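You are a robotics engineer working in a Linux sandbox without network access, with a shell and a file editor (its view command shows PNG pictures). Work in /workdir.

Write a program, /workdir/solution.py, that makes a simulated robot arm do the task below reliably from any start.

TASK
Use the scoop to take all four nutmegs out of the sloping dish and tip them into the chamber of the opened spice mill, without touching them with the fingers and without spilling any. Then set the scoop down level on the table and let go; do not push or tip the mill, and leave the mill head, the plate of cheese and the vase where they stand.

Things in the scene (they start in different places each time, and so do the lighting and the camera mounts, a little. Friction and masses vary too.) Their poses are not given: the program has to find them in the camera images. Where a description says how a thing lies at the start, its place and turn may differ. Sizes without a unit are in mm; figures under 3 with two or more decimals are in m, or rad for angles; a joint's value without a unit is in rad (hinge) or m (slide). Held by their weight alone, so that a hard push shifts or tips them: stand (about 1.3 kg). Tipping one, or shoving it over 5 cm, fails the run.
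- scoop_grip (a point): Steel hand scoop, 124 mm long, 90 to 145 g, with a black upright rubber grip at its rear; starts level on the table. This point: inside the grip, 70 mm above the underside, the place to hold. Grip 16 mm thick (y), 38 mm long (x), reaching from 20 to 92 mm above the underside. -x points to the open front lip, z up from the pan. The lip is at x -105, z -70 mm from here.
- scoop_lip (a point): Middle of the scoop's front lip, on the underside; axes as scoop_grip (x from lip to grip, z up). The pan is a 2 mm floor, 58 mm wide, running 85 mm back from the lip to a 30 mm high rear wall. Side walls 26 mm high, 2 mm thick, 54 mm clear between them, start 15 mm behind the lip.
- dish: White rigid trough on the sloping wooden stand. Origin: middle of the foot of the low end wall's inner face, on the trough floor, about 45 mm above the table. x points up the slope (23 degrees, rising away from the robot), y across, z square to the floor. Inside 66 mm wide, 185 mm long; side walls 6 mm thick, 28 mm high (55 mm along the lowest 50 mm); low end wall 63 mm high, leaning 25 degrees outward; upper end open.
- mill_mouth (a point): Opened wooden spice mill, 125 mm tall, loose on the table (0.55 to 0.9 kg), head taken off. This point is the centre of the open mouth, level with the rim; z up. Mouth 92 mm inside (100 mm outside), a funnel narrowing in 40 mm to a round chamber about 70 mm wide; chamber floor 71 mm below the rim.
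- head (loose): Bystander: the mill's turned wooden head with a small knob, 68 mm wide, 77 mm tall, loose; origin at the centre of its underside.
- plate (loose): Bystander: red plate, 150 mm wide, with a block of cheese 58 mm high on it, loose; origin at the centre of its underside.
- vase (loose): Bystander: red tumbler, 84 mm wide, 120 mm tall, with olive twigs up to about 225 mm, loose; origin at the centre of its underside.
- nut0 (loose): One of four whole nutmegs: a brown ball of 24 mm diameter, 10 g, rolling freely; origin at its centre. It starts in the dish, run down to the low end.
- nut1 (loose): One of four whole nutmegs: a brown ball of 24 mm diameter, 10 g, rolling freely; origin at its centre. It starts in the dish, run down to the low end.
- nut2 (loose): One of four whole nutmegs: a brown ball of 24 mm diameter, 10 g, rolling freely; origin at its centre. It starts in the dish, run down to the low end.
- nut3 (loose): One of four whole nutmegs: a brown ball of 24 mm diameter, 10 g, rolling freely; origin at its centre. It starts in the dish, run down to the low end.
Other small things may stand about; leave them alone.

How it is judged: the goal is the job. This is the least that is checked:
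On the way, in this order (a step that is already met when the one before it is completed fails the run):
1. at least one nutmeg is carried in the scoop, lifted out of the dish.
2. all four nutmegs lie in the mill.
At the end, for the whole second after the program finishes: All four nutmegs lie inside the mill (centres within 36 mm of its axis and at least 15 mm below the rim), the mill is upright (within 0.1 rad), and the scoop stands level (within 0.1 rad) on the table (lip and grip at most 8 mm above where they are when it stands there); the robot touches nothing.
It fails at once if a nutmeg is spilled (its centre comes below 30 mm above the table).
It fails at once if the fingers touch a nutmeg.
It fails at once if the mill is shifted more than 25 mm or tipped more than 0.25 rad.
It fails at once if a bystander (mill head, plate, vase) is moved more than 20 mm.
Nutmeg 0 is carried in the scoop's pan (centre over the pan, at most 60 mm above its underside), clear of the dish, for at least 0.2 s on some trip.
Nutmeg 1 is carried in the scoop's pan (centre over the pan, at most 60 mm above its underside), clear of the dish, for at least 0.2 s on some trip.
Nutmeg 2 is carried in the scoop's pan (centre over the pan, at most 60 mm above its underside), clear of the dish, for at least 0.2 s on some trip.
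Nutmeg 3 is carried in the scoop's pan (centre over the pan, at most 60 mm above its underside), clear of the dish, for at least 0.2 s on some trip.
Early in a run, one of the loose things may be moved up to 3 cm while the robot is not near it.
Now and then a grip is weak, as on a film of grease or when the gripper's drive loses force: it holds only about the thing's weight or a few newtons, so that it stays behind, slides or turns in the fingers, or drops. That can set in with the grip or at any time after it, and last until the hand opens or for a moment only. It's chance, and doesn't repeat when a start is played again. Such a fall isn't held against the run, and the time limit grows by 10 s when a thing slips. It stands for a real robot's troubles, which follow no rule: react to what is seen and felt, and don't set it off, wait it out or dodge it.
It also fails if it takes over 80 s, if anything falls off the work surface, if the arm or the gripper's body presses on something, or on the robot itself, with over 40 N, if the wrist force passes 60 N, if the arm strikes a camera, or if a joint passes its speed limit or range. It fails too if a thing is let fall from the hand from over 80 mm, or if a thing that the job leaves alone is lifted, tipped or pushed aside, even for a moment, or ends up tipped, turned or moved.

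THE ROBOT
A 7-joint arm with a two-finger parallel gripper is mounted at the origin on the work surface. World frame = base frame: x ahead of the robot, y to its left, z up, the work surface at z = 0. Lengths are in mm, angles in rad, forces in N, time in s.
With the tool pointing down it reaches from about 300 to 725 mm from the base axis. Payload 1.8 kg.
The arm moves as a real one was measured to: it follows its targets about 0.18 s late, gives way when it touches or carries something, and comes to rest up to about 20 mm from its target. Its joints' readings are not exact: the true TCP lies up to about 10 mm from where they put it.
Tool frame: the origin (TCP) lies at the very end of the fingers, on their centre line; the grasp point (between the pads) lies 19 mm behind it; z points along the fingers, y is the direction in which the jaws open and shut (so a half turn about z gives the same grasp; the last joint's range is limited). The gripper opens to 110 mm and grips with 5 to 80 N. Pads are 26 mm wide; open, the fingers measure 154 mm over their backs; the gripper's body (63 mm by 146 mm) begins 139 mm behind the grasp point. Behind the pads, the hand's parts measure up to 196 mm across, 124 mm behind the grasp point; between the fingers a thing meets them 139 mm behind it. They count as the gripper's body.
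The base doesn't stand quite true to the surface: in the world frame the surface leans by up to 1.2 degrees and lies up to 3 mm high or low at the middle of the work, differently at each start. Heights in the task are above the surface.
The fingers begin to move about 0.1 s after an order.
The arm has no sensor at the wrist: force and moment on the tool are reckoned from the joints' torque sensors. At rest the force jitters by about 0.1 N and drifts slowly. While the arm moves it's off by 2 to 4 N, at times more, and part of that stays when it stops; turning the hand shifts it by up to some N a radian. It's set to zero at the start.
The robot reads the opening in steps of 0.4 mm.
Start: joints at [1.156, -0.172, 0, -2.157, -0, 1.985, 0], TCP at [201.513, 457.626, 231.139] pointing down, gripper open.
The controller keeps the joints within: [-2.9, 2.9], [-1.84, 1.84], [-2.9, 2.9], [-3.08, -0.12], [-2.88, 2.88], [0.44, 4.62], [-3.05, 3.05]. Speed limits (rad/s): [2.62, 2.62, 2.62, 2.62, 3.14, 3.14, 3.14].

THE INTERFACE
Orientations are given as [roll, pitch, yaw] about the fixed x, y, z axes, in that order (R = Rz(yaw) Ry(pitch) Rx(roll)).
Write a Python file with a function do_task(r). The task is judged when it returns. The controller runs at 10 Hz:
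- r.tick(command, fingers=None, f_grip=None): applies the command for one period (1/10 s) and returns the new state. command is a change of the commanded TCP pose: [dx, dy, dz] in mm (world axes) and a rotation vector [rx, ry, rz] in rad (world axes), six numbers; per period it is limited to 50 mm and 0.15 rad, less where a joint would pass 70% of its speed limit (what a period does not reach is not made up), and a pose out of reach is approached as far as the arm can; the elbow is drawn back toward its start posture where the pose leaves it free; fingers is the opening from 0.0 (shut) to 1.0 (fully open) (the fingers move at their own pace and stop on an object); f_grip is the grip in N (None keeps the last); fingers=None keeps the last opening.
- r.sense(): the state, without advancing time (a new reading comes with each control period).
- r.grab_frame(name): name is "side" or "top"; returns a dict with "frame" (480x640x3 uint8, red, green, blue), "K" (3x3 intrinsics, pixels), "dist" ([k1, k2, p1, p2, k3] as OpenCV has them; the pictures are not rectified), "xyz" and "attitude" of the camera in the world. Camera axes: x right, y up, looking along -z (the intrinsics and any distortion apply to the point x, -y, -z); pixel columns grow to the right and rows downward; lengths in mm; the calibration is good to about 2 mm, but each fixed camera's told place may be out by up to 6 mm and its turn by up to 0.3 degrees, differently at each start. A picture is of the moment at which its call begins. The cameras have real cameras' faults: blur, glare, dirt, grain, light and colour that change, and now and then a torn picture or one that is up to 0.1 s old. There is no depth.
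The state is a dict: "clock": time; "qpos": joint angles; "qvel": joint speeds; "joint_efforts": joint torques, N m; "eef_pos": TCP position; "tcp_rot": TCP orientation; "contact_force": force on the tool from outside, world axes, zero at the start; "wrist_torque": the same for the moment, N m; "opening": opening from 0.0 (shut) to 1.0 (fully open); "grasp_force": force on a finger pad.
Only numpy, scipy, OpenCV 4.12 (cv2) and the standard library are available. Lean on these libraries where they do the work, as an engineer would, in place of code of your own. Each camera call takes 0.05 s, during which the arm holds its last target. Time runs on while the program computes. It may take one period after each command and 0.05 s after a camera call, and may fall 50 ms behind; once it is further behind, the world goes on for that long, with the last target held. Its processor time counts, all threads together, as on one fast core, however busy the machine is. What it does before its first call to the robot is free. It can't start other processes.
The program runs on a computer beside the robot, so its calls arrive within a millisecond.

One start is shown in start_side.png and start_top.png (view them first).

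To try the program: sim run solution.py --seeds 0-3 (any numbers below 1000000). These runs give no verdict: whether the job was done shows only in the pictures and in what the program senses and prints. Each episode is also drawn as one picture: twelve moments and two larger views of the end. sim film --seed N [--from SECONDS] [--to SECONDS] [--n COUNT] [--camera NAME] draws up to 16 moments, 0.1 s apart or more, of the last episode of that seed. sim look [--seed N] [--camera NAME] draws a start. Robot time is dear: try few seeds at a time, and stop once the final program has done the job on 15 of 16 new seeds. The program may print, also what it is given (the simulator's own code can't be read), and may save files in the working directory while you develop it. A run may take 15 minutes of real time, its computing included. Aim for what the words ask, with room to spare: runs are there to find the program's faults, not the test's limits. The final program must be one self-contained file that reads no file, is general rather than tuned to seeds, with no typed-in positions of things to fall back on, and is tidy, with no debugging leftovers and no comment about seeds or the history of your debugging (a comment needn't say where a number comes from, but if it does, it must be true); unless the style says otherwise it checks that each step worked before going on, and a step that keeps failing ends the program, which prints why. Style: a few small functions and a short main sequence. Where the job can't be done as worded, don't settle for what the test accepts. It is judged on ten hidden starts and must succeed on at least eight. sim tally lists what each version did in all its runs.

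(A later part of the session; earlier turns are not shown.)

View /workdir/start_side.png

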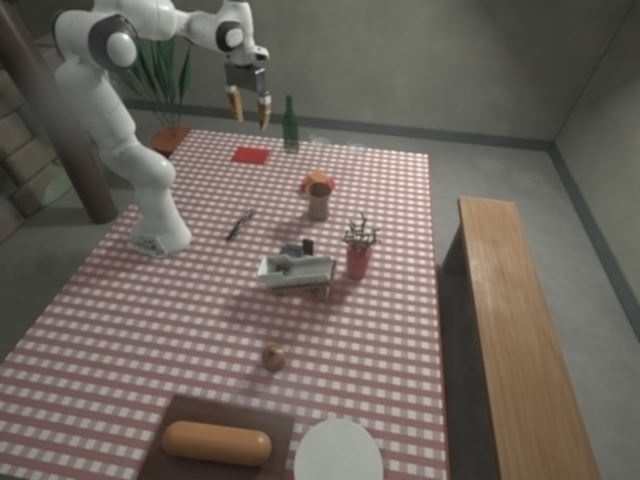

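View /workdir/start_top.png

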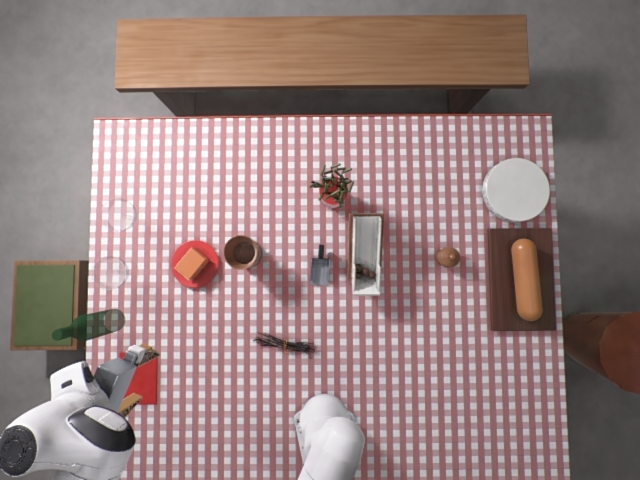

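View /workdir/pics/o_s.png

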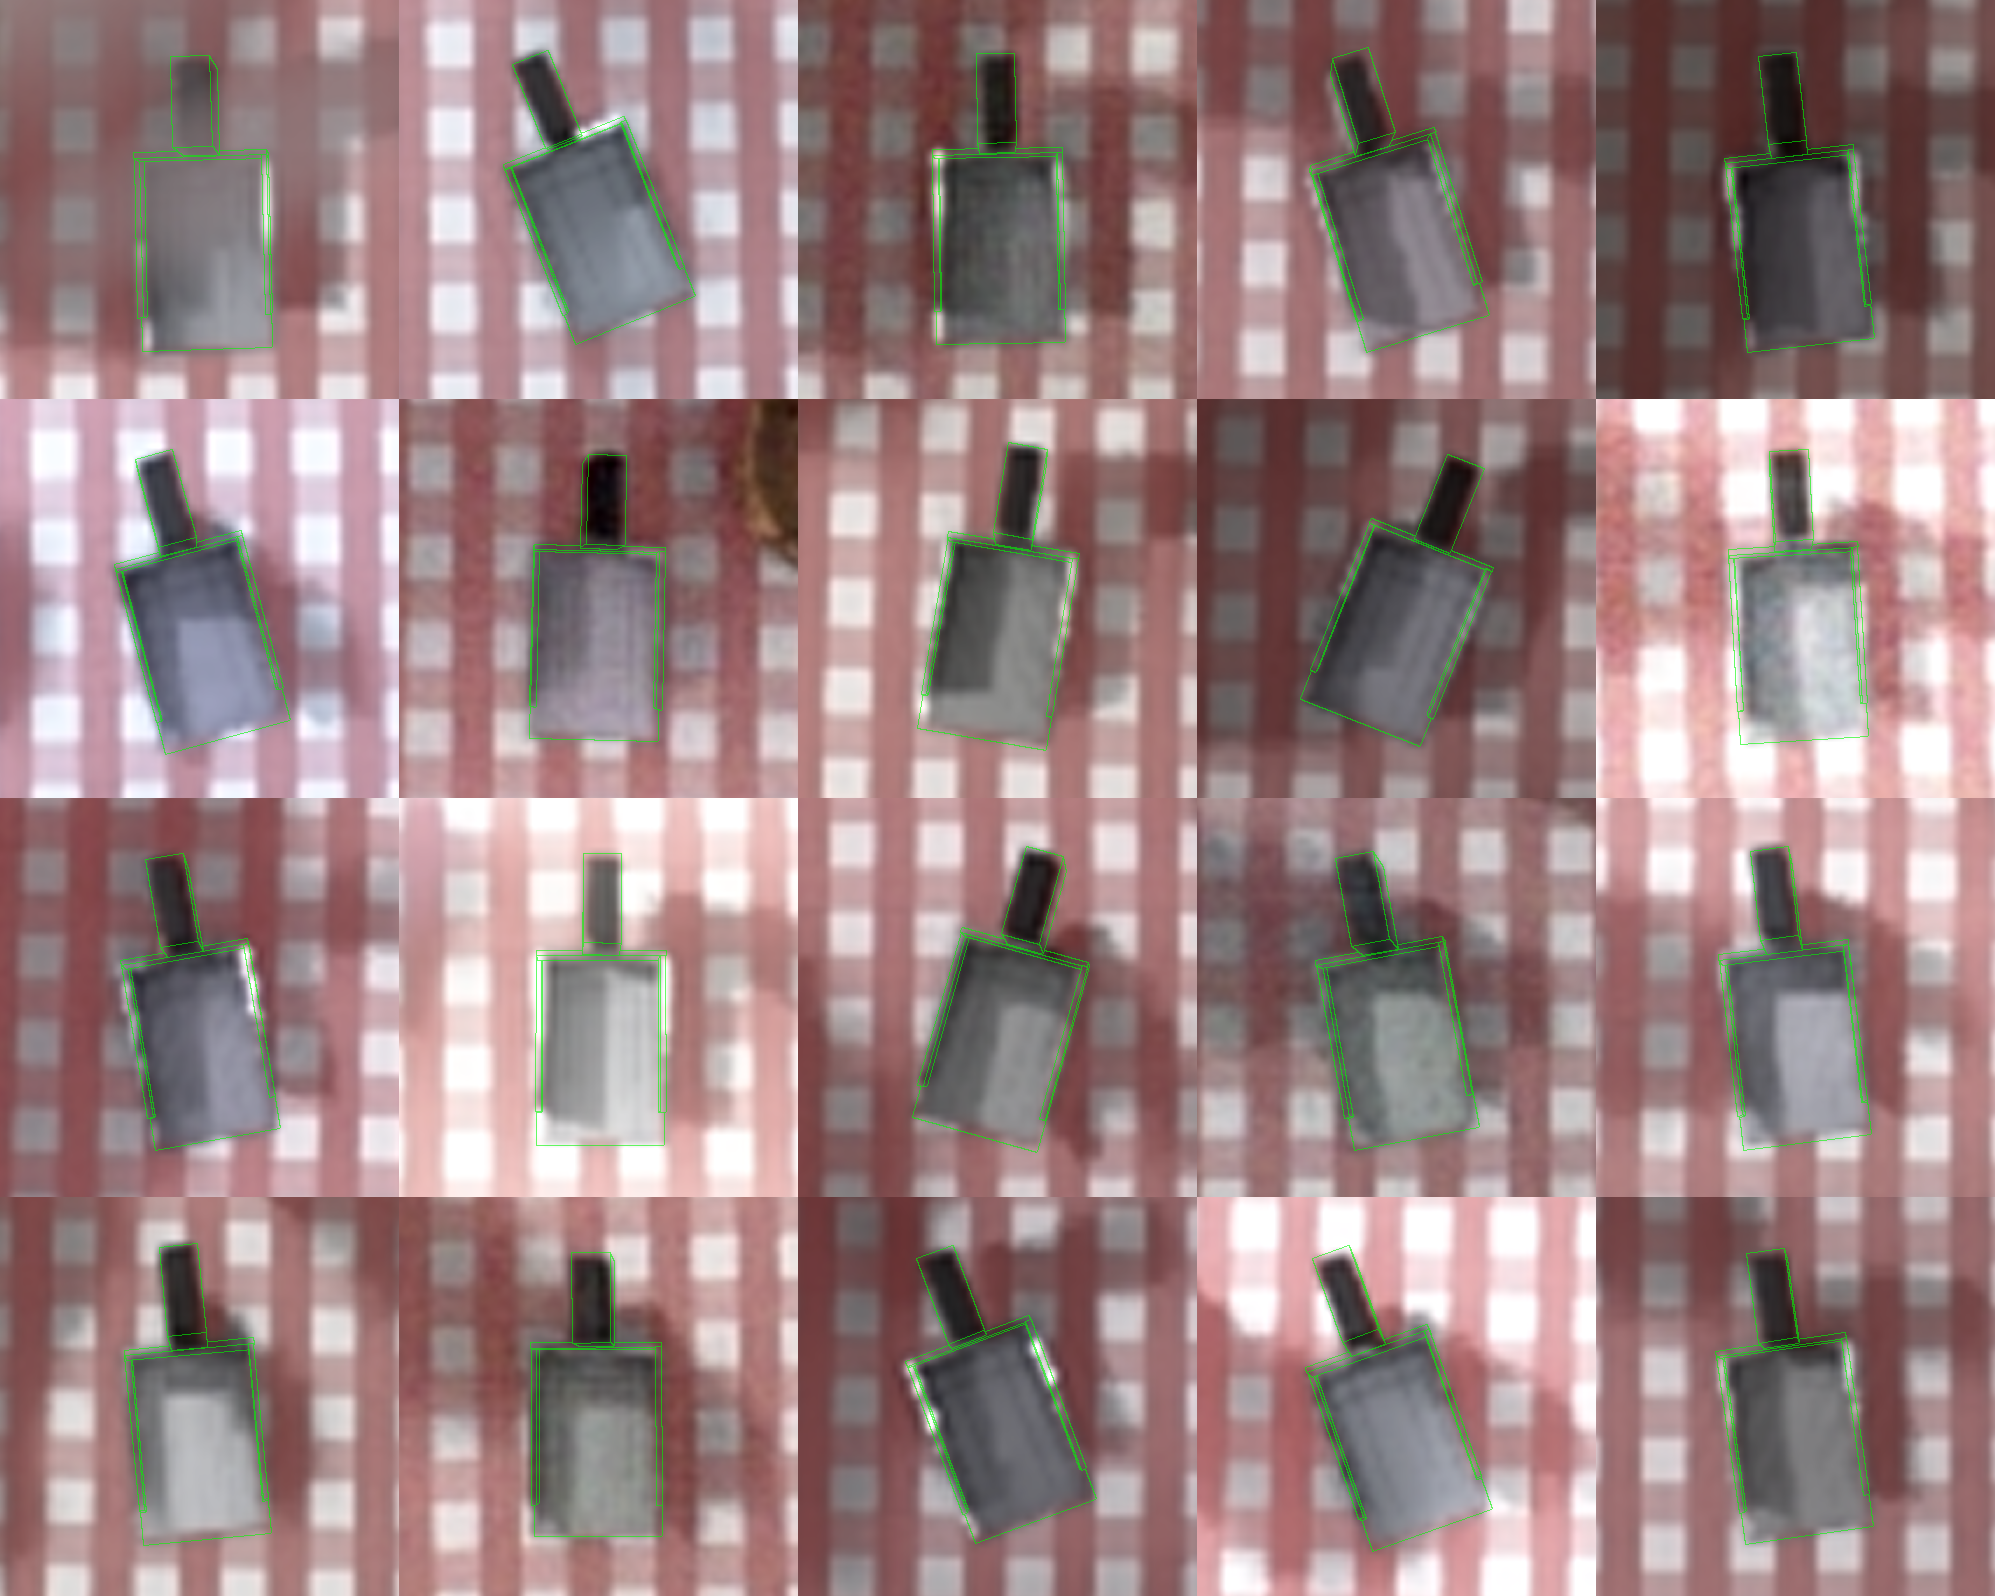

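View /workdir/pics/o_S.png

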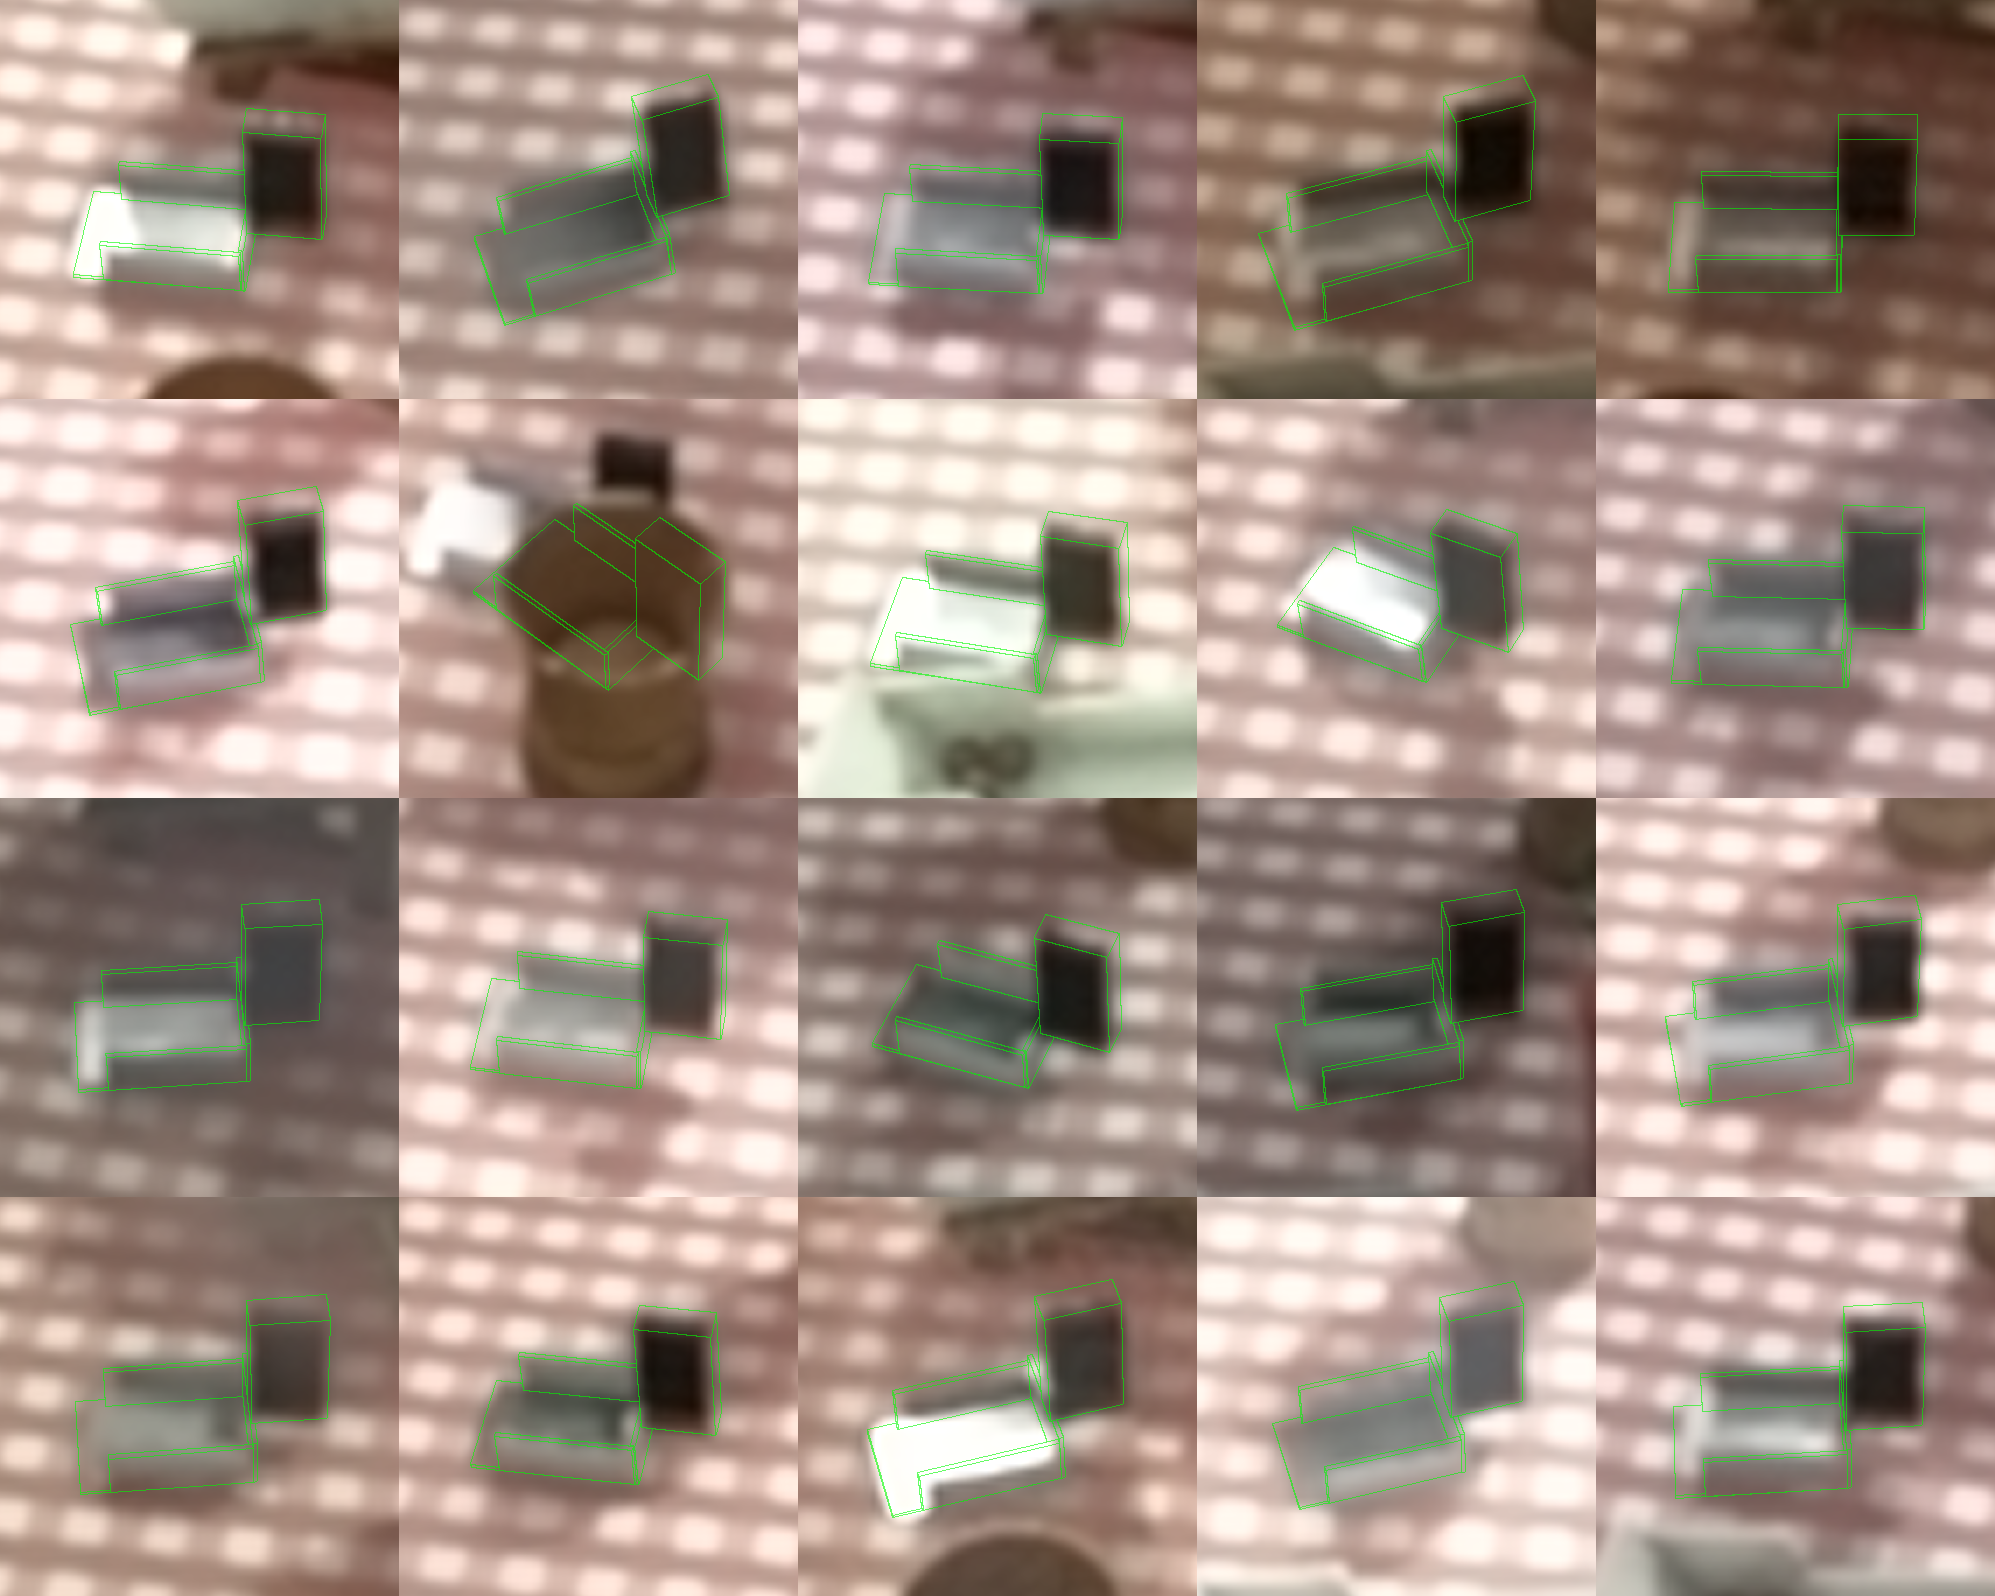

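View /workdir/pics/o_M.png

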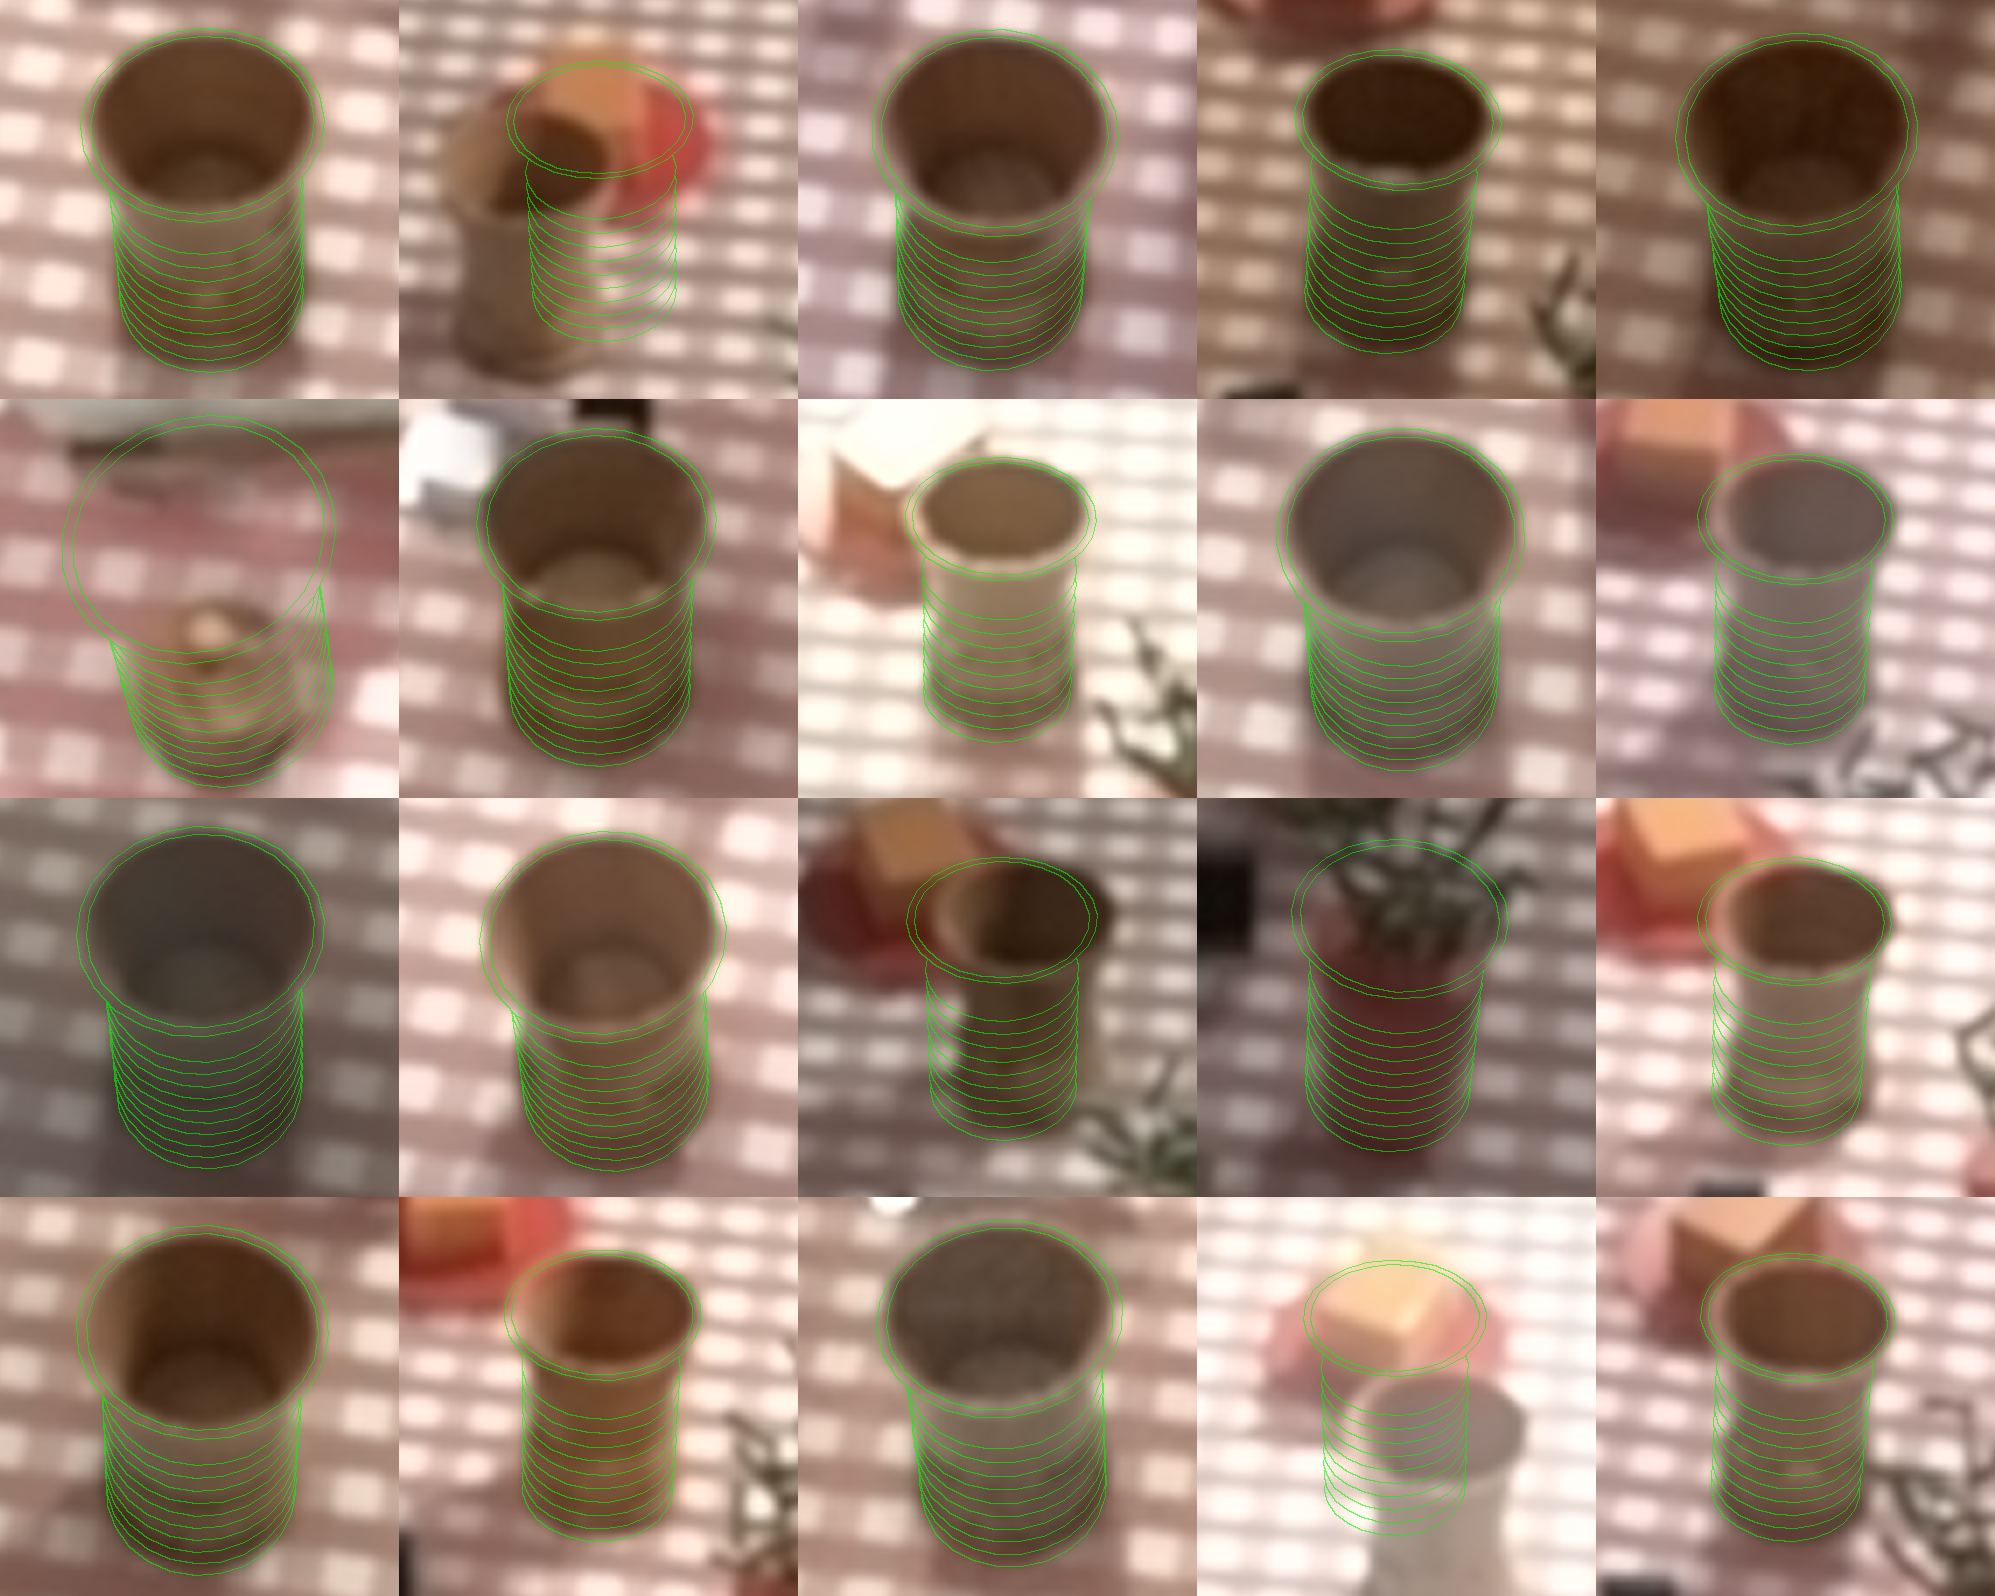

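```bash
cd /workdir; cat > dbg.py <<'E'

import pickle as _p
class Rec:
    def __init__(s,r): s.r=r; s.log=[]; s.shots=[]; s.cmd=np.zeros(6); s.notes=[]; s.key=None
    def sense(s): return s.r.sense()
    def tick(s,c,**k):
        st=s.r.tick(c,**k); s.log.append((np.array(c),st)); return st
    def grab_frame(s,n):
        f=s.r.grab_frame(n); s.shots.append((n,s.r.sense(),f))
        if s.key is None and n=='top': s.key='%d'%abs(f['xyz'][0]*1000)
        return f
NOTES=[]
def note(*a): NOTES.append((len(REC.log),len(REC.shots))+a)
_do=do_task
def do_task(r):
    global REC
    REC=Rec(r)
    try: _do(REC)
    finally:
        print('KEY',REC.key,'end',round(r.sense()['clock'],1))
        _p.dump(dict(log=REC.log,shots=REC.shots,notes=NOTES),open(f'/workdir/data/run{REC.key}.pkl','wb'))
E
cat > go.sh <<'E'
#!/bin/bash
# go.sh seeds files...
s=$1; shift; cat "$@" dbg.py > trial.py; sim run trial.py --seeds $s > run.log; cat run.log
python3 - <<'P'
import re,os
for b in re.split(r'(?m)^seed ',open('/workdir/run.log').read())[1:]:
    m=re.search(r'KEY (\d+)',b)
    if m: os.rename(f'/workdir/data/run{m[1]}.pkl',f'/workdir/data/r{b.split(":")[0]}.pkl')
P
E
chmod +x go.sh
cat > e1.py <<'E'
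FLIP=np.diag([1.,-1,-1,1])
class Arm:
    def __init__(s,r):
        s.r=r; s.st=r.sense(); s.cmd=s.tcp()
    def tcp(s):
        T=np.eye(4);T[:3,:3]=Rot.from_euler('xyz',s.st['tcp_rot']).as_matrix();T[:3,3]=s.st['eef_pos'];return T
    def step(s,T,**k):
        d=diff(T,s.cmd); s.st=s.r.tick(d,**k); s.cmd=T
    def move(s,T,t,hold=5):
        A=s.cmd; d=diff(T,A); n=int(t*10)
        for i in range(1,n+1):
            u=i/n; s.step(shift(A,d*(3*u*u-2*u**3)))
        for i in range(hold): s.step(T)
        print(round(s.st['clock'],1),'err',diff(s.tcp(),T)*[1,1,1,57,57,57],'F',s.st['contact_force'],'M',s.st['wrist_torque']*100)
    def settle(s,T,n=10):
        for i in range(n): s.step(shift(s.cmd,.3*diff(T,s.tcp())))
        print('   settled',diff(s.tcp(),T)*[1,1,1,57,57,57],'cmd',diff(s.cmd,T)*[1,1,1,57,57,57])
def diff(A,B): return np.r_[A[:3,3]-B[:3,3],Rot.from_matrix(A[:3,:3]@B[:3,:3].T).as_rotvec()]
def shift(A,d):
    T=A.copy();T[:3,3]+=d[:3];T[:3,:3]=Rot.from_rotvec(d[3:]).as_matrix()@A[:3,:3];return T
def do_task(r):
    np.set_printoptions(precision=1,suppress=True)
    top=View([r.grab_frame('top') for _ in range(3)]); [r.grab_frame('side') for _ in range(3)]
    P={}
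    for k,model,z,pitch,yaws in (('d',DISH,45,SLOPE,np.arange(-.6,.61,.1)),('s',SCOOP,0,0,np.arange(-.75,.76,.15)),('m',MILL,125,0,[0])):
        m,yaw,xyz=search(top,model,z,pitch,yaws); P[k]=fit(top,model,xyz,yaw,pitch)[:2]
    a=Arm(r); S=pose(*P['s']); D=pose(*P['d'],SLOPE); H=pose((105,0,51))@FLIP
    note('P',P)
    def snap(n,T):
        note(n,T); [r.grab_frame(c) for c in ('top','top','side','side')]
    a.move(pose((0,0,200))@S@H,2.5)
    a.move(pose((0,0,60))@S@H,1.2);a.settle(pose((0,0,60))@S@H)
    a.move(pose((0,0,-60))@a.cmd,1,0);a.settle(S@H)
    for i in range(15): a.step(a.cmd,fingers=0,f_grip=50); print(a.st['opening']*110,a.st['grasp_force'],end='; ')
    snap('grasp',S)
    T=pose((0,0,190))@S; a.move(T@H,1.5); snap('lift',T)
    T=pose(apply(D,(60,0,0))+[0,0,100],P['d'][1]); a.move(T@H,1.5);a.settle(T@H); snap('level',T)
    T=D@pose((70,0,45),0,.07); a.move(T@H,1.5);a.settle(T@H); snap('tilt',T)
    T=pose(apply(D,(0,0,0))+[0,0,130],P['d'][1],-.15); a.move(T@H,1.5); snap('carry',T)
    m=P['m'][0]; sg=-np.sign(m[1])
    for y in (50,100,140):
        T=pose(m+[0,0,60],sg*np.radians(y),-.15)@pose((15,0,0)); a.move(T@H,2); snap('mill%d'%y,T)
    T=pose((0,0,190))@S; a.move(T@H,3)
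    a.move(pose((0,0,20))@S@H,1.5);a.settle(pose((0,0,20))@S@H)
    for i in range(40):
        a.step(pose((0,0,-1))@a.cmd); print(i,diff(a.cmd,S@H)[2].round(1),diff(a.tcp(),S@H)*[1,1,1,57,57,57],a.st['contact_force'],a.st['wrist_torque']*100)
        if a.st['contact_force'][2]>15: break
E
./go.sh 7-8 vis.py e1.py
```

```text
seed 7: ran (40.68 s, 0.28 s of it while the program computed)
  peaks (forces smoothed over 0.04 s; joint_speed as a share of its limit): {'wrist_N': 10.0, 'joint_speed': 0.39}
  printed:
    3.6 err [ 0.6 -2.6 -4.1 -0.4 -1.   1.3] F [-1.1 -2.  -0.1] M [-20.9  11.5  -8.3]
    5.3 err [-3.7 -3.2 -1.  -0.9  1.  -0.5] F [-0.5 -2.1  1.4] M [-15.6  -9.  -10.1]
       settled [ 1.3  0.4 -1.7  0.1  0.   0.1] cmd [ 0.5  3.6  1.7  1.  -1.2  0.6]
    7.3 err [-3.9 -2.4  7.2 -0.8  0.9 -0.5] F [ 0.3 -1.8  0.6] M [-15.4  -8.8 -10. ]
       settled [ 0.8  0.7  0.2  0.2 -0.4  0.1] cmd [ 9.6  1.2  0.4  0.5 -0.6  0.4]
    110.02787330316741 0.0; 84.09773755656109 0.0; 44.151312217194565 0.0; 14.366696832579185 49.555286548659865; 14.366696832579185 49.579361929699246; 14.366696832579185 49.57940004232398; 14.366696832579185 49.57946582551301; 14.366696832579185 49.579506689996435; 14.366696832579185 49.57945277058968; 14.366696832579185 49.579567146857926; 14.366696832579185 49.57950933347547; 14.366696832579185 49.579528267882154; 14.366696832579185 49.57958808898553; 14.366696832579185 49.57963866518753; 14.366696832579185 49.57971495388449; 12.0 err [ 4.4  3.4 -7.   0.8 -0.8  0.5] F [ 0.5 -2.5 -1.4] M [-34.9  -7.6 -15.6]
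    14.2 err [-0.1 -3.4 -6.1 -1.1 -0.6 -0.7] F [-0.8 -2.5 -1.3] M [-25.8   8.4 -10.2]
       settled [0.9 0.4 0.1 0.2 0.1 0.1] cmd [1.7 3.6 4.8 1.3 0.6 0.8]
    17.4 err [ 0.1 -0.  -8.2  0.4  1.6 -0.5] F [-0.9 -2.2 -0.6] M [ -7.4 109.6 -16.1]
       settled [-1.9  0.6  2.3 -0.1 -0.3  0.1] cmd [-1.6  0.7  8.9 -0.4 -1.8  0.5]
    20.6 err [ 1.7  0.5 -7.1  0.9 -1.1  0.8] F [-0.3 -2.  -0.7] M [-29.7 -37.3  -5.7]
    23.3 err [-3.9 -6.2 -5.4 -1.  -0.1  1.3] F [-1.4 -2.9 -0.6] M [-62.3 -17.6 -16.2]
    26.0 err [-1.  -5.6 -5.7 -1.2  1.6  1.5] F [-2.3 -1.9 -0.9] M [-65.1  13.8 -16.2]
    28.7 err [-3.9  0.2 -5.5 -0.1  2.2  1.1] F [-2.3 -0.4 -0.7] M [-44.7  35.7 -12.4]
    32.4 err [ 0.3  4.  -5.4  0.6 -1.  -0.9] F [-1.  -1.1  0.1] M [-12.2   2.2  -3.1]
    34.4 err [-4.1 -2.9 -2.3 -0.9  1.1 -0.5] F [-0.6 -1.8  0. ] M [-14.9 -10.5  -7.5]
       settled [ 2.   0.5 -1.6  0.2  0.   0.1] cmd [ 0.5  3.3  4.6  0.9 -1.3  0.6]
    0 23.6 [ 1.6  0.6 18.1  0.2  0.1  0.1] [-0.5 -3.3 -0.8] [-38.2  -0.5 -16.3]
    1 22.6 [ 1.2  0.7 17.9  0.2  0.1  0.1] [-0.5 -3.3 -0.6] [-36.7  -4.8 -16.7]
    2 21.6 [ 1.   0.8 17.4  0.2  0.   0.1] [-0.6 -3.1 -0.8] [-36.6  -2.8 -15.3]
    3 20.6 [ 0.8  0.8 16.9  0.2  0.   0.1] [-0.9 -3.  -0.6] [-34.1   1.5 -12.4]
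    4 19.6 [ 0.5  0.8 16.3  0.2 -0.   0.1] [-0.5 -3.  -0.4] [-35.3  -3.9 -14.6]
    5 18.6 [ 0.1  0.9 15.7  0.2 -0.   0.1] [-0.7 -2.7 -1.1] [-30.7  -1.4 -11.9]
    6 17.6 [-0.1  0.9 15.1  0.2 -0.1  0.1] [-0.8 -2.6 -0.7] [-30.6   0.7 -12.6]
    7 16.6 [-0.4  0.9 14.5  0.2 -0.1  0.1] [-0.1 -2.8 -0.6] [-30.6  -8.9 -13.7]
    8 15.6 [-0.7  1.  14.   0.2 -0.1  0.1] [-0.3 -2.4 -0.4] [-25.   -5.8 -10.8]
    9 14.6 [-0.9  1.  13.4  0.2 -0.1  0.1] [-0.3 -2.3 -0.6] [-27.2  -5.8 -11.7]
    10 13.6 [-1.2  1.1 12.9  0.2 -0.2  0.1] [-0.7 -2.6  0.1] [-25.4  -4.6 -10.9]
    11 12.6 [-1.5  1.1 12.3  0.2 -0.2  0.1] [-0.6 -2.5 -0.4] [-28.8  -4.1 -11.3]
    12 11.6 [-1.8  1.1 11.8  0.2 -0.2  0.1] [-0.5 -2.1 -0.5] [-22.   -3.   -9.8]
    13 10.6 [-2.   1.1 11.2  0.2 -0.2  0.1] [-0.3 -2.3 -0.1] [-23.6  -7.  -11.1]
    14 9.6 [-2.3  1.2 10.7  0.2 -0.3  0.1] [-1.1 -2.3 -0.5] [-24.3   5.2  -9.1]
    15 8.6 [-2.6  1.2 10.1  0.3 -0.3  0.1] [-1.  -2.1 -0.3] [-24.9   1.4  -7.9]
    16 7.6 [-2.8  1.2  9.6  0.3 -0.3  0.1] [-0.5 -2.7 -0.3] [-27.4  -4.  -13.2]
    17 6.6 [-3.   1.3  9.   0.3 -0.3  0.1] [ 0.  -2.4 -0.6] [-26.   -9.  -12.7]
    18 5.6 [-3.1  1.3  8.2  0.3 -0.3  0.1] [ 0.2 -2.8 -0.6] [-31.7  -9.6 -16. ]
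    19 4.6 [-3.2  1.3  7.2  0.3 -0.4  0.1] [ 0.2 -2.3  0.1] [-22.9 -14.6 -14.9]
    20 3.6 [-3.2  1.3  6.1  0.3 -0.4  0.1] [-0.3 -1.8  0. ] [-15.8  -6.4  -8.6]
    21 2.6 [-3.2  1.3  5.   0.3 -0.3  0.1] [-0.2 -1.6 -0.7] [-18.8  -4.1  -8.2]
    22 1.6 [-3.2  1.2  4.   0.3 -0.3  0.1] [ 0.3 -2.3 -0.9] [-24.4 -10.  -12.4]
    23 0.6 [-3.2  1.2  3.   0.3 -0.3  0.1] [ 0.2 -1.7 -1.3] [-21.2  -5.6 -10.8]
    24 -0.4 [-3.1  1.2  2.   0.2 -0.3  0.1] [-0.2 -2.2 -1.4] [-27.7  -2.  -12.8]
    25 -1.4 [-3.1  1.2  1.   0.2 -0.3  0.1] [-0.  -1.7 -1.2] [-20.8  -3.4  -8.8]
    26 -2.4 [-3.1  1.2 -0.   0.2 -0.3  0.1] [-0.2 -1.3 -0.8] [-18.2  -4.6  -8.5]
    27 -3.4 [-2.9  1.2 -0.2  0.2 -0.4  0.1] [-0.8 -1.5  1.9] [-8.3 29.9 -4.9]
    28 -4.4 [-2.9  1.2 -0.2  0.3 -0.4  0.1] [-1.  -1.4  2. ] [-8.1 31.7 -4. ]
    29 -5.4 [-3.   1.2 -0.3  0.3 -0.4  0.1] [-1.  -1.3  2. ] [-9.8 29.5 -5.7]
    30 -6.4 [-2.9  1.1 -0.3  0.3 -0.4  0.1] [-0.9 -1.6  2.8] [-10.5  34.8  -4.8]
    31 -7.4 [-2.9  1.1 -0.3  0.3 -0.4  0.1] [-1.2 -1.5  3.3] [-8.2 41.8 -2.6]
    32 -8.4 [-2.9  1.1 -0.4  0.3 -0.4  0.1] [-1.1 -1.2  4. ] [-6.6 50.6 -3.3]
    33 -9.4 [-2.9  1.1 -0.4  0.3 -0.4  0.1] [-1.1 -1.4  5.1] [-4.5 54.5 -4.5]
    34 -10.4 [-2.8  1.1 -0.4  0.3 -0.4  0.1] [-1.4 -1.4  5.7] [-4.7 64.6 -1.3]
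    35 -11.4 [-2.8  1.  -0.5  0.3 -0.4  0.1] [-1.4 -1.4  6.4] [-2.  71.3 -2.5]
    36 -12.4 [-2.8  1.  -0.5  0.3 -0.4  0.1] [-1.5 -1.3  7.2] [-2.2 79.4 -1. ]
    37 -13.4 [-2.8  1.  -0.5  0.3 -0.5  0.1] [-1.6 -1.5  7.9] [-0.  86.9 -1.7]
    38 -14.4 [-2.7  1.  -0.5  0.3 -0.5  0.1] [-1.9 -1.4  8.6] [-1.4 95.8 -2.1]
    39 -15.4 [-2.7  1.  -0.6  0.3 -0.5  0.1] [-2.1 -1.6  9.2] [ -2.  104.9  -1.8]
    KEY 413366 end 39.4
seed 8: ran (40.7 s, 0.3 s of it while the program computed)
  peaks (forces smoothed over 0.04 s; joint_speed as a share of its limit): {'wrist_N': 10.36, 'joint_speed': 0.46}
  printed:
    3.6 err [-1.3 -2.9 -3.7 -0.4 -0.7  1.3] F [-0.5  4.6 -0.7] M [ -0.   -4.7 -21.1]
    5.3 err [-3.7 -3.3 -0.6 -1.   1.  -0.5] F [-0.5  5.4  1.1] M [ 13.7  -3.6 -24.1]
       settled [ 0.9  0.4 -1.4  0.1  0.   0.1] cmd [ 1.1  3.4  0.6  1.  -1.2  0.5]
    7.3 err [-3.8 -2.4  7.6 -0.8  0.8 -0.5] F [-1.   5.1 -1.2] M [ -3.1  -7.6 -17.6]
       settled [ 0.   0.4 -0.2  0.1 -0.4  0. ] cmd [ 8.8  1.8  0.8  0.6 -0.7  0.4]
    110.02787330316741 0.0; 84.09773755656109 0.0; 44.151312217194565 0.0; 14.01628959276018 49.10329947729707; 14.01628959276018 49.06593048333389; 14.01628959276018 49.08759680855026; 14.01628959276018 49.08669678606049; 14.01628959276018 49.08643168539869; 14.01628959276018 49.08658102316687; 14.01628959276018 49.086578855607144; 14.01628959276018 49.086511443386804; 14.01628959276018 49.08666151297652; 14.01628959276018 49.08680408461949; 14.01628959276018 49.08662685023019; 14.01628959276018 49.086797511022304; 12.0 err [ 3.7  3.3 -7.7  0.7 -0.6  0.3] F [-0.5  4.5 -2. ] M [ -9.5  -8.9 -21.4]
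    14.2 err [-0.7  3.1 -6.9  0.8 -0.6 -1. ] F [-1.   4.2 -2.2] M [ -6.7 -11.3 -26.8]
       settled [ 0.8 -0.3  0.3 -0.2  0.1  0.2] cmd [ 2.3 -3.   5.4 -0.9  0.6  1. ]
    17.4 err [-2.3  1.4 -8.7 -0.5  1.9  0.6] F [-0.8  4.8 -3.4] M [ -2.4  98.1 -29.9]
       settled [-1.2 -1.1  2.3  0.  -0.3 -0.1] cmd [ 0.5 -1.7  9.5  0.6 -2.  -0.6]
    20.6 err [ 2.1 -1.8 -7.8 -0.8 -1.2 -0.5] F [-1.6  2.9 -1.5] M [  4.1 -46.  -16.1]
    23.3 err [ 0.5  3.5 -7.7  0.8 -0.7 -0.9] F [-0.9  2.2 -0.7] M [ 20.3 -21.7 -19.8]
    26.0 err [-1.5  3.7 -7.2  1.   1.8 -1.3] F [ 2.3  0.1 -1. ] M [27.3 -1.4 17.6]
    28.7 err [-4.2 -1.8 -7.  -0.2  2.4 -0.8] F [ 4.1  1.1 -0.8] M [12.7 16.8 36.2]
    32.4 err [ 7.9 -3.8 -7.2 -0.5 -0.4  1.2] F [-0.9  4.8 -1.8] M [ -3.4  -9.5 -18. ]
    34.4 err [-4.7  1.5 -2.7  0.7  1.2  0.8] F [-1.   5.1 -0.8] M [ -1.6 -12.1 -18.5]
       settled [ 2.4 -0.3 -1.2 -0.1 -0.  -0.2] cmd [ 1.7 -1.7  5.3 -0.7 -1.4 -0.8]
    0 24.3 [ 2.  -0.4 18.6 -0.1  0.  -0.2] [-0.4  5.5 -0.7] [  5.2  -5.3 -24.2]
    1 23.3 [ 1.5 -0.5 18.3 -0.1  0.1 -0.2] [-0.4  5.  -0.9] [  3.1  -6.6 -21.3]
    2 22.3 [ 1.3 -0.5 17.9 -0.1  0.  -0.2] [-0.5  5.  -1.2] [  1.4  -7.  -22.2]
    3 21.3 [ 1.  -0.5 17.3 -0.1  0.  -0.2] [-0.2  5.  -0.6] [  5.4  -3.9 -24.6]
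    4 20.3 [ 0.7 -0.5 16.7 -0.1 -0.  -0.2] [-0.1  5.4 -0.6] [  5.8  -4.1 -27. ]
    5 19.3 [ 0.4 -0.5 16.1 -0.1 -0.  -0.2] [-0.4  5.3 -0.5] [  4.4  -2.5 -23.5]
    6 18.3 [ 0.1 -0.5 15.6 -0.1 -0.1 -0.2] [-0.5  5.9 -0.3] [  5.7  -3.6 -27.7]
    7 17.3 [-0.2 -0.5 15.  -0.1 -0.1 -0.2] [-0.4  6.4 -0.9] [  3.8  -7.  -29.7]
    8 16.3 [-0.4 -0.5 14.5 -0.1 -0.1 -0.2] [-0.4  5.6 -1.2] [  1.9  -5.4 -25.6]
    9 15.3 [-0.7 -0.5 13.9 -0.1 -0.2 -0.2] [-0.2  5.6 -1. ] [  1.8  -7.5 -26.4]
    10 14.3 [-0.9 -0.5 13.4 -0.1 -0.2 -0.2] [-0.4  5.5 -1.4] [  0.7  -6.3 -26.1]
    11 13.3 [-1.2 -0.5 12.9 -0.1 -0.2 -0.2] [-0.6  5.5 -1.4] [ -2.2  -8.1 -23.2]
    12 12.3 [-1.5 -0.5 12.3 -0.1 -0.2 -0.2] [-0.2  5.1 -1.1] [  2.4  -5.6 -25.5]
    13 11.3 [-1.7 -0.5 11.8 -0.1 -0.3 -0.2] [-0.5  5.1 -0.5] [  6.4  -2.  -22.6]
    14 10.3 [-2.  -0.6 11.3 -0.1 -0.3 -0.2] [-0.7  5.  -0.4] [  8.7  -1.8 -20.2]
    15 9.3 [-2.2 -0.6 10.7 -0.1 -0.3 -0.2] [-0.6  4.7 -0.1] [  8.7   0.1 -19.1]
    16 8.3 [-2.4 -0.6 10.2 -0.1 -0.4 -0.2] [-1.   4.9 -0.5] [  5.9  -3.  -17.9]
    17 7.3 [-2.6 -0.6  9.4 -0.1 -0.4 -0.2] [-0.4  4.9 -0.4] [  6.   -2.  -22.9]
    18 6.3 [-2.6 -0.6  8.5 -0.1 -0.4 -0.2] [-0.6  4.4 -1.2] [  0.5  -6.  -17.6]
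    19 5.3 [-2.6 -0.6  7.4 -0.1 -0.4 -0.2] [-0.7  5.  -1.6] [ -1.3  -7.2 -19.7]
    20 4.3 [-2.6 -0.6  6.3 -0.1 -0.4 -0.2] [-0.9  4.1 -1.4] [ -0.2  -6.1 -15.4]
    21 3.3 [-2.6 -0.7  5.3 -0.1 -0.4 -0.2] [-0.7  3.8 -1.3] [  0.7  -5.1 -15. ]
    22 2.3 [-2.6 -0.7  4.2 -0.1 -0.4 -0.1] [-1.3  4.9 -1.6] [ -0.9  -5.9 -13.5]
    23 1.3 [-2.6 -0.7  3.2 -0.1 -0.4 -0.1] [-2.   5.  -1.2] [  2.   -6.1 -12.3]
    24 0.3 [-2.6 -0.7  2.2 -0.1 -0.4 -0.1] [-1.9  4.8 -1.3] [ -0.3  -6.  -12.7]
    25 -0.7 [-2.6 -0.7  1.2 -0.1 -0.4 -0.1] [-1.4  4.6 -1.3] [  0.9  -7.5 -13.7]
    26 -1.7 [-2.5 -0.7  0.3 -0.1 -0.4 -0.1] [-1.1  5.3  0.3] [  2.2  -9.2 -19.7]
    27 -2.7 [-2.3 -0.7  0.2 -0.1 -0.4 -0.1] [-2.   5.4  1.3] [ -0.   32.7 -20.5]
    28 -3.7 [-2.3 -0.6  0.2 -0.1 -0.4 -0.1] [-2.   5.3  1.7] [ -0.4  31.8 -21.4]
    29 -4.7 [-2.3 -0.6  0.1 -0.1 -0.4 -0.1] [-1.9  5.4  1.9] [  1.7  30.2 -21. ]
    30 -5.7 [-2.3 -0.6  0.1 -0.1 -0.4 -0.1] [-2.   5.3  2.6] [  1.   37.2 -20.7]
    31 -6.7 [-2.2 -0.6  0.1 -0.1 -0.4 -0.1] [-2.   5.2  3.3] [ -1.6  46.  -21.3]
    32 -7.7 [-2.2 -0.6  0.  -0.1 -0.5 -0.1] [-2.3  5.4  4. ] [ -2.2  52.4 -23.7]
    33 -8.7 [-2.1 -0.6 -0.  -0.2 -0.5 -0.1] [-2.5  5.4  4.8] [ -0.9  63.3 -21.4]
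    34 -9.7 [-2.1 -0.6 -0.  -0.2 -0.5 -0.1] [-2.8  5.5  5.5] [ -1.8  68.6 -19.3]
    35 -10.7 [-2.1 -0.6 -0.1 -0.2 -0.5 -0.1] [-2.9  5.6  6.3] [ -0.6  80.1 -24. ]
    36 -11.7 [-2.  -0.6 -0.1 -0.2 -0.5 -0.1] [-3.1  5.6  7.3] [  1.2  90.4 -23.6]
    37 -12.7 [-2.  -0.5 -0.1 -0.2 -0.5 -0.1] [-3.3  5.8  7.9] [ -1.2  96.8 -22.2]
    38 -13.7 [-1.9 -0.5 -0.2 -0.2 -0.6 -0.1] [-3.5  5.7  8.6] [ -2.7 105.9 -22.6]
    39 -14.7 [-1.9 -0.5 -0.2 -0.2 -0.6 -0.1] [-3.8  5.9  9.5] [ -0.9 115.  -23.4]
    KEY 468824 end 39.4
seed 7 drawn, picture: /workdir/pics/film_24_7.png
seed 8 drawn, picture: /workdir/pics/film_24_8.png
2 run
```

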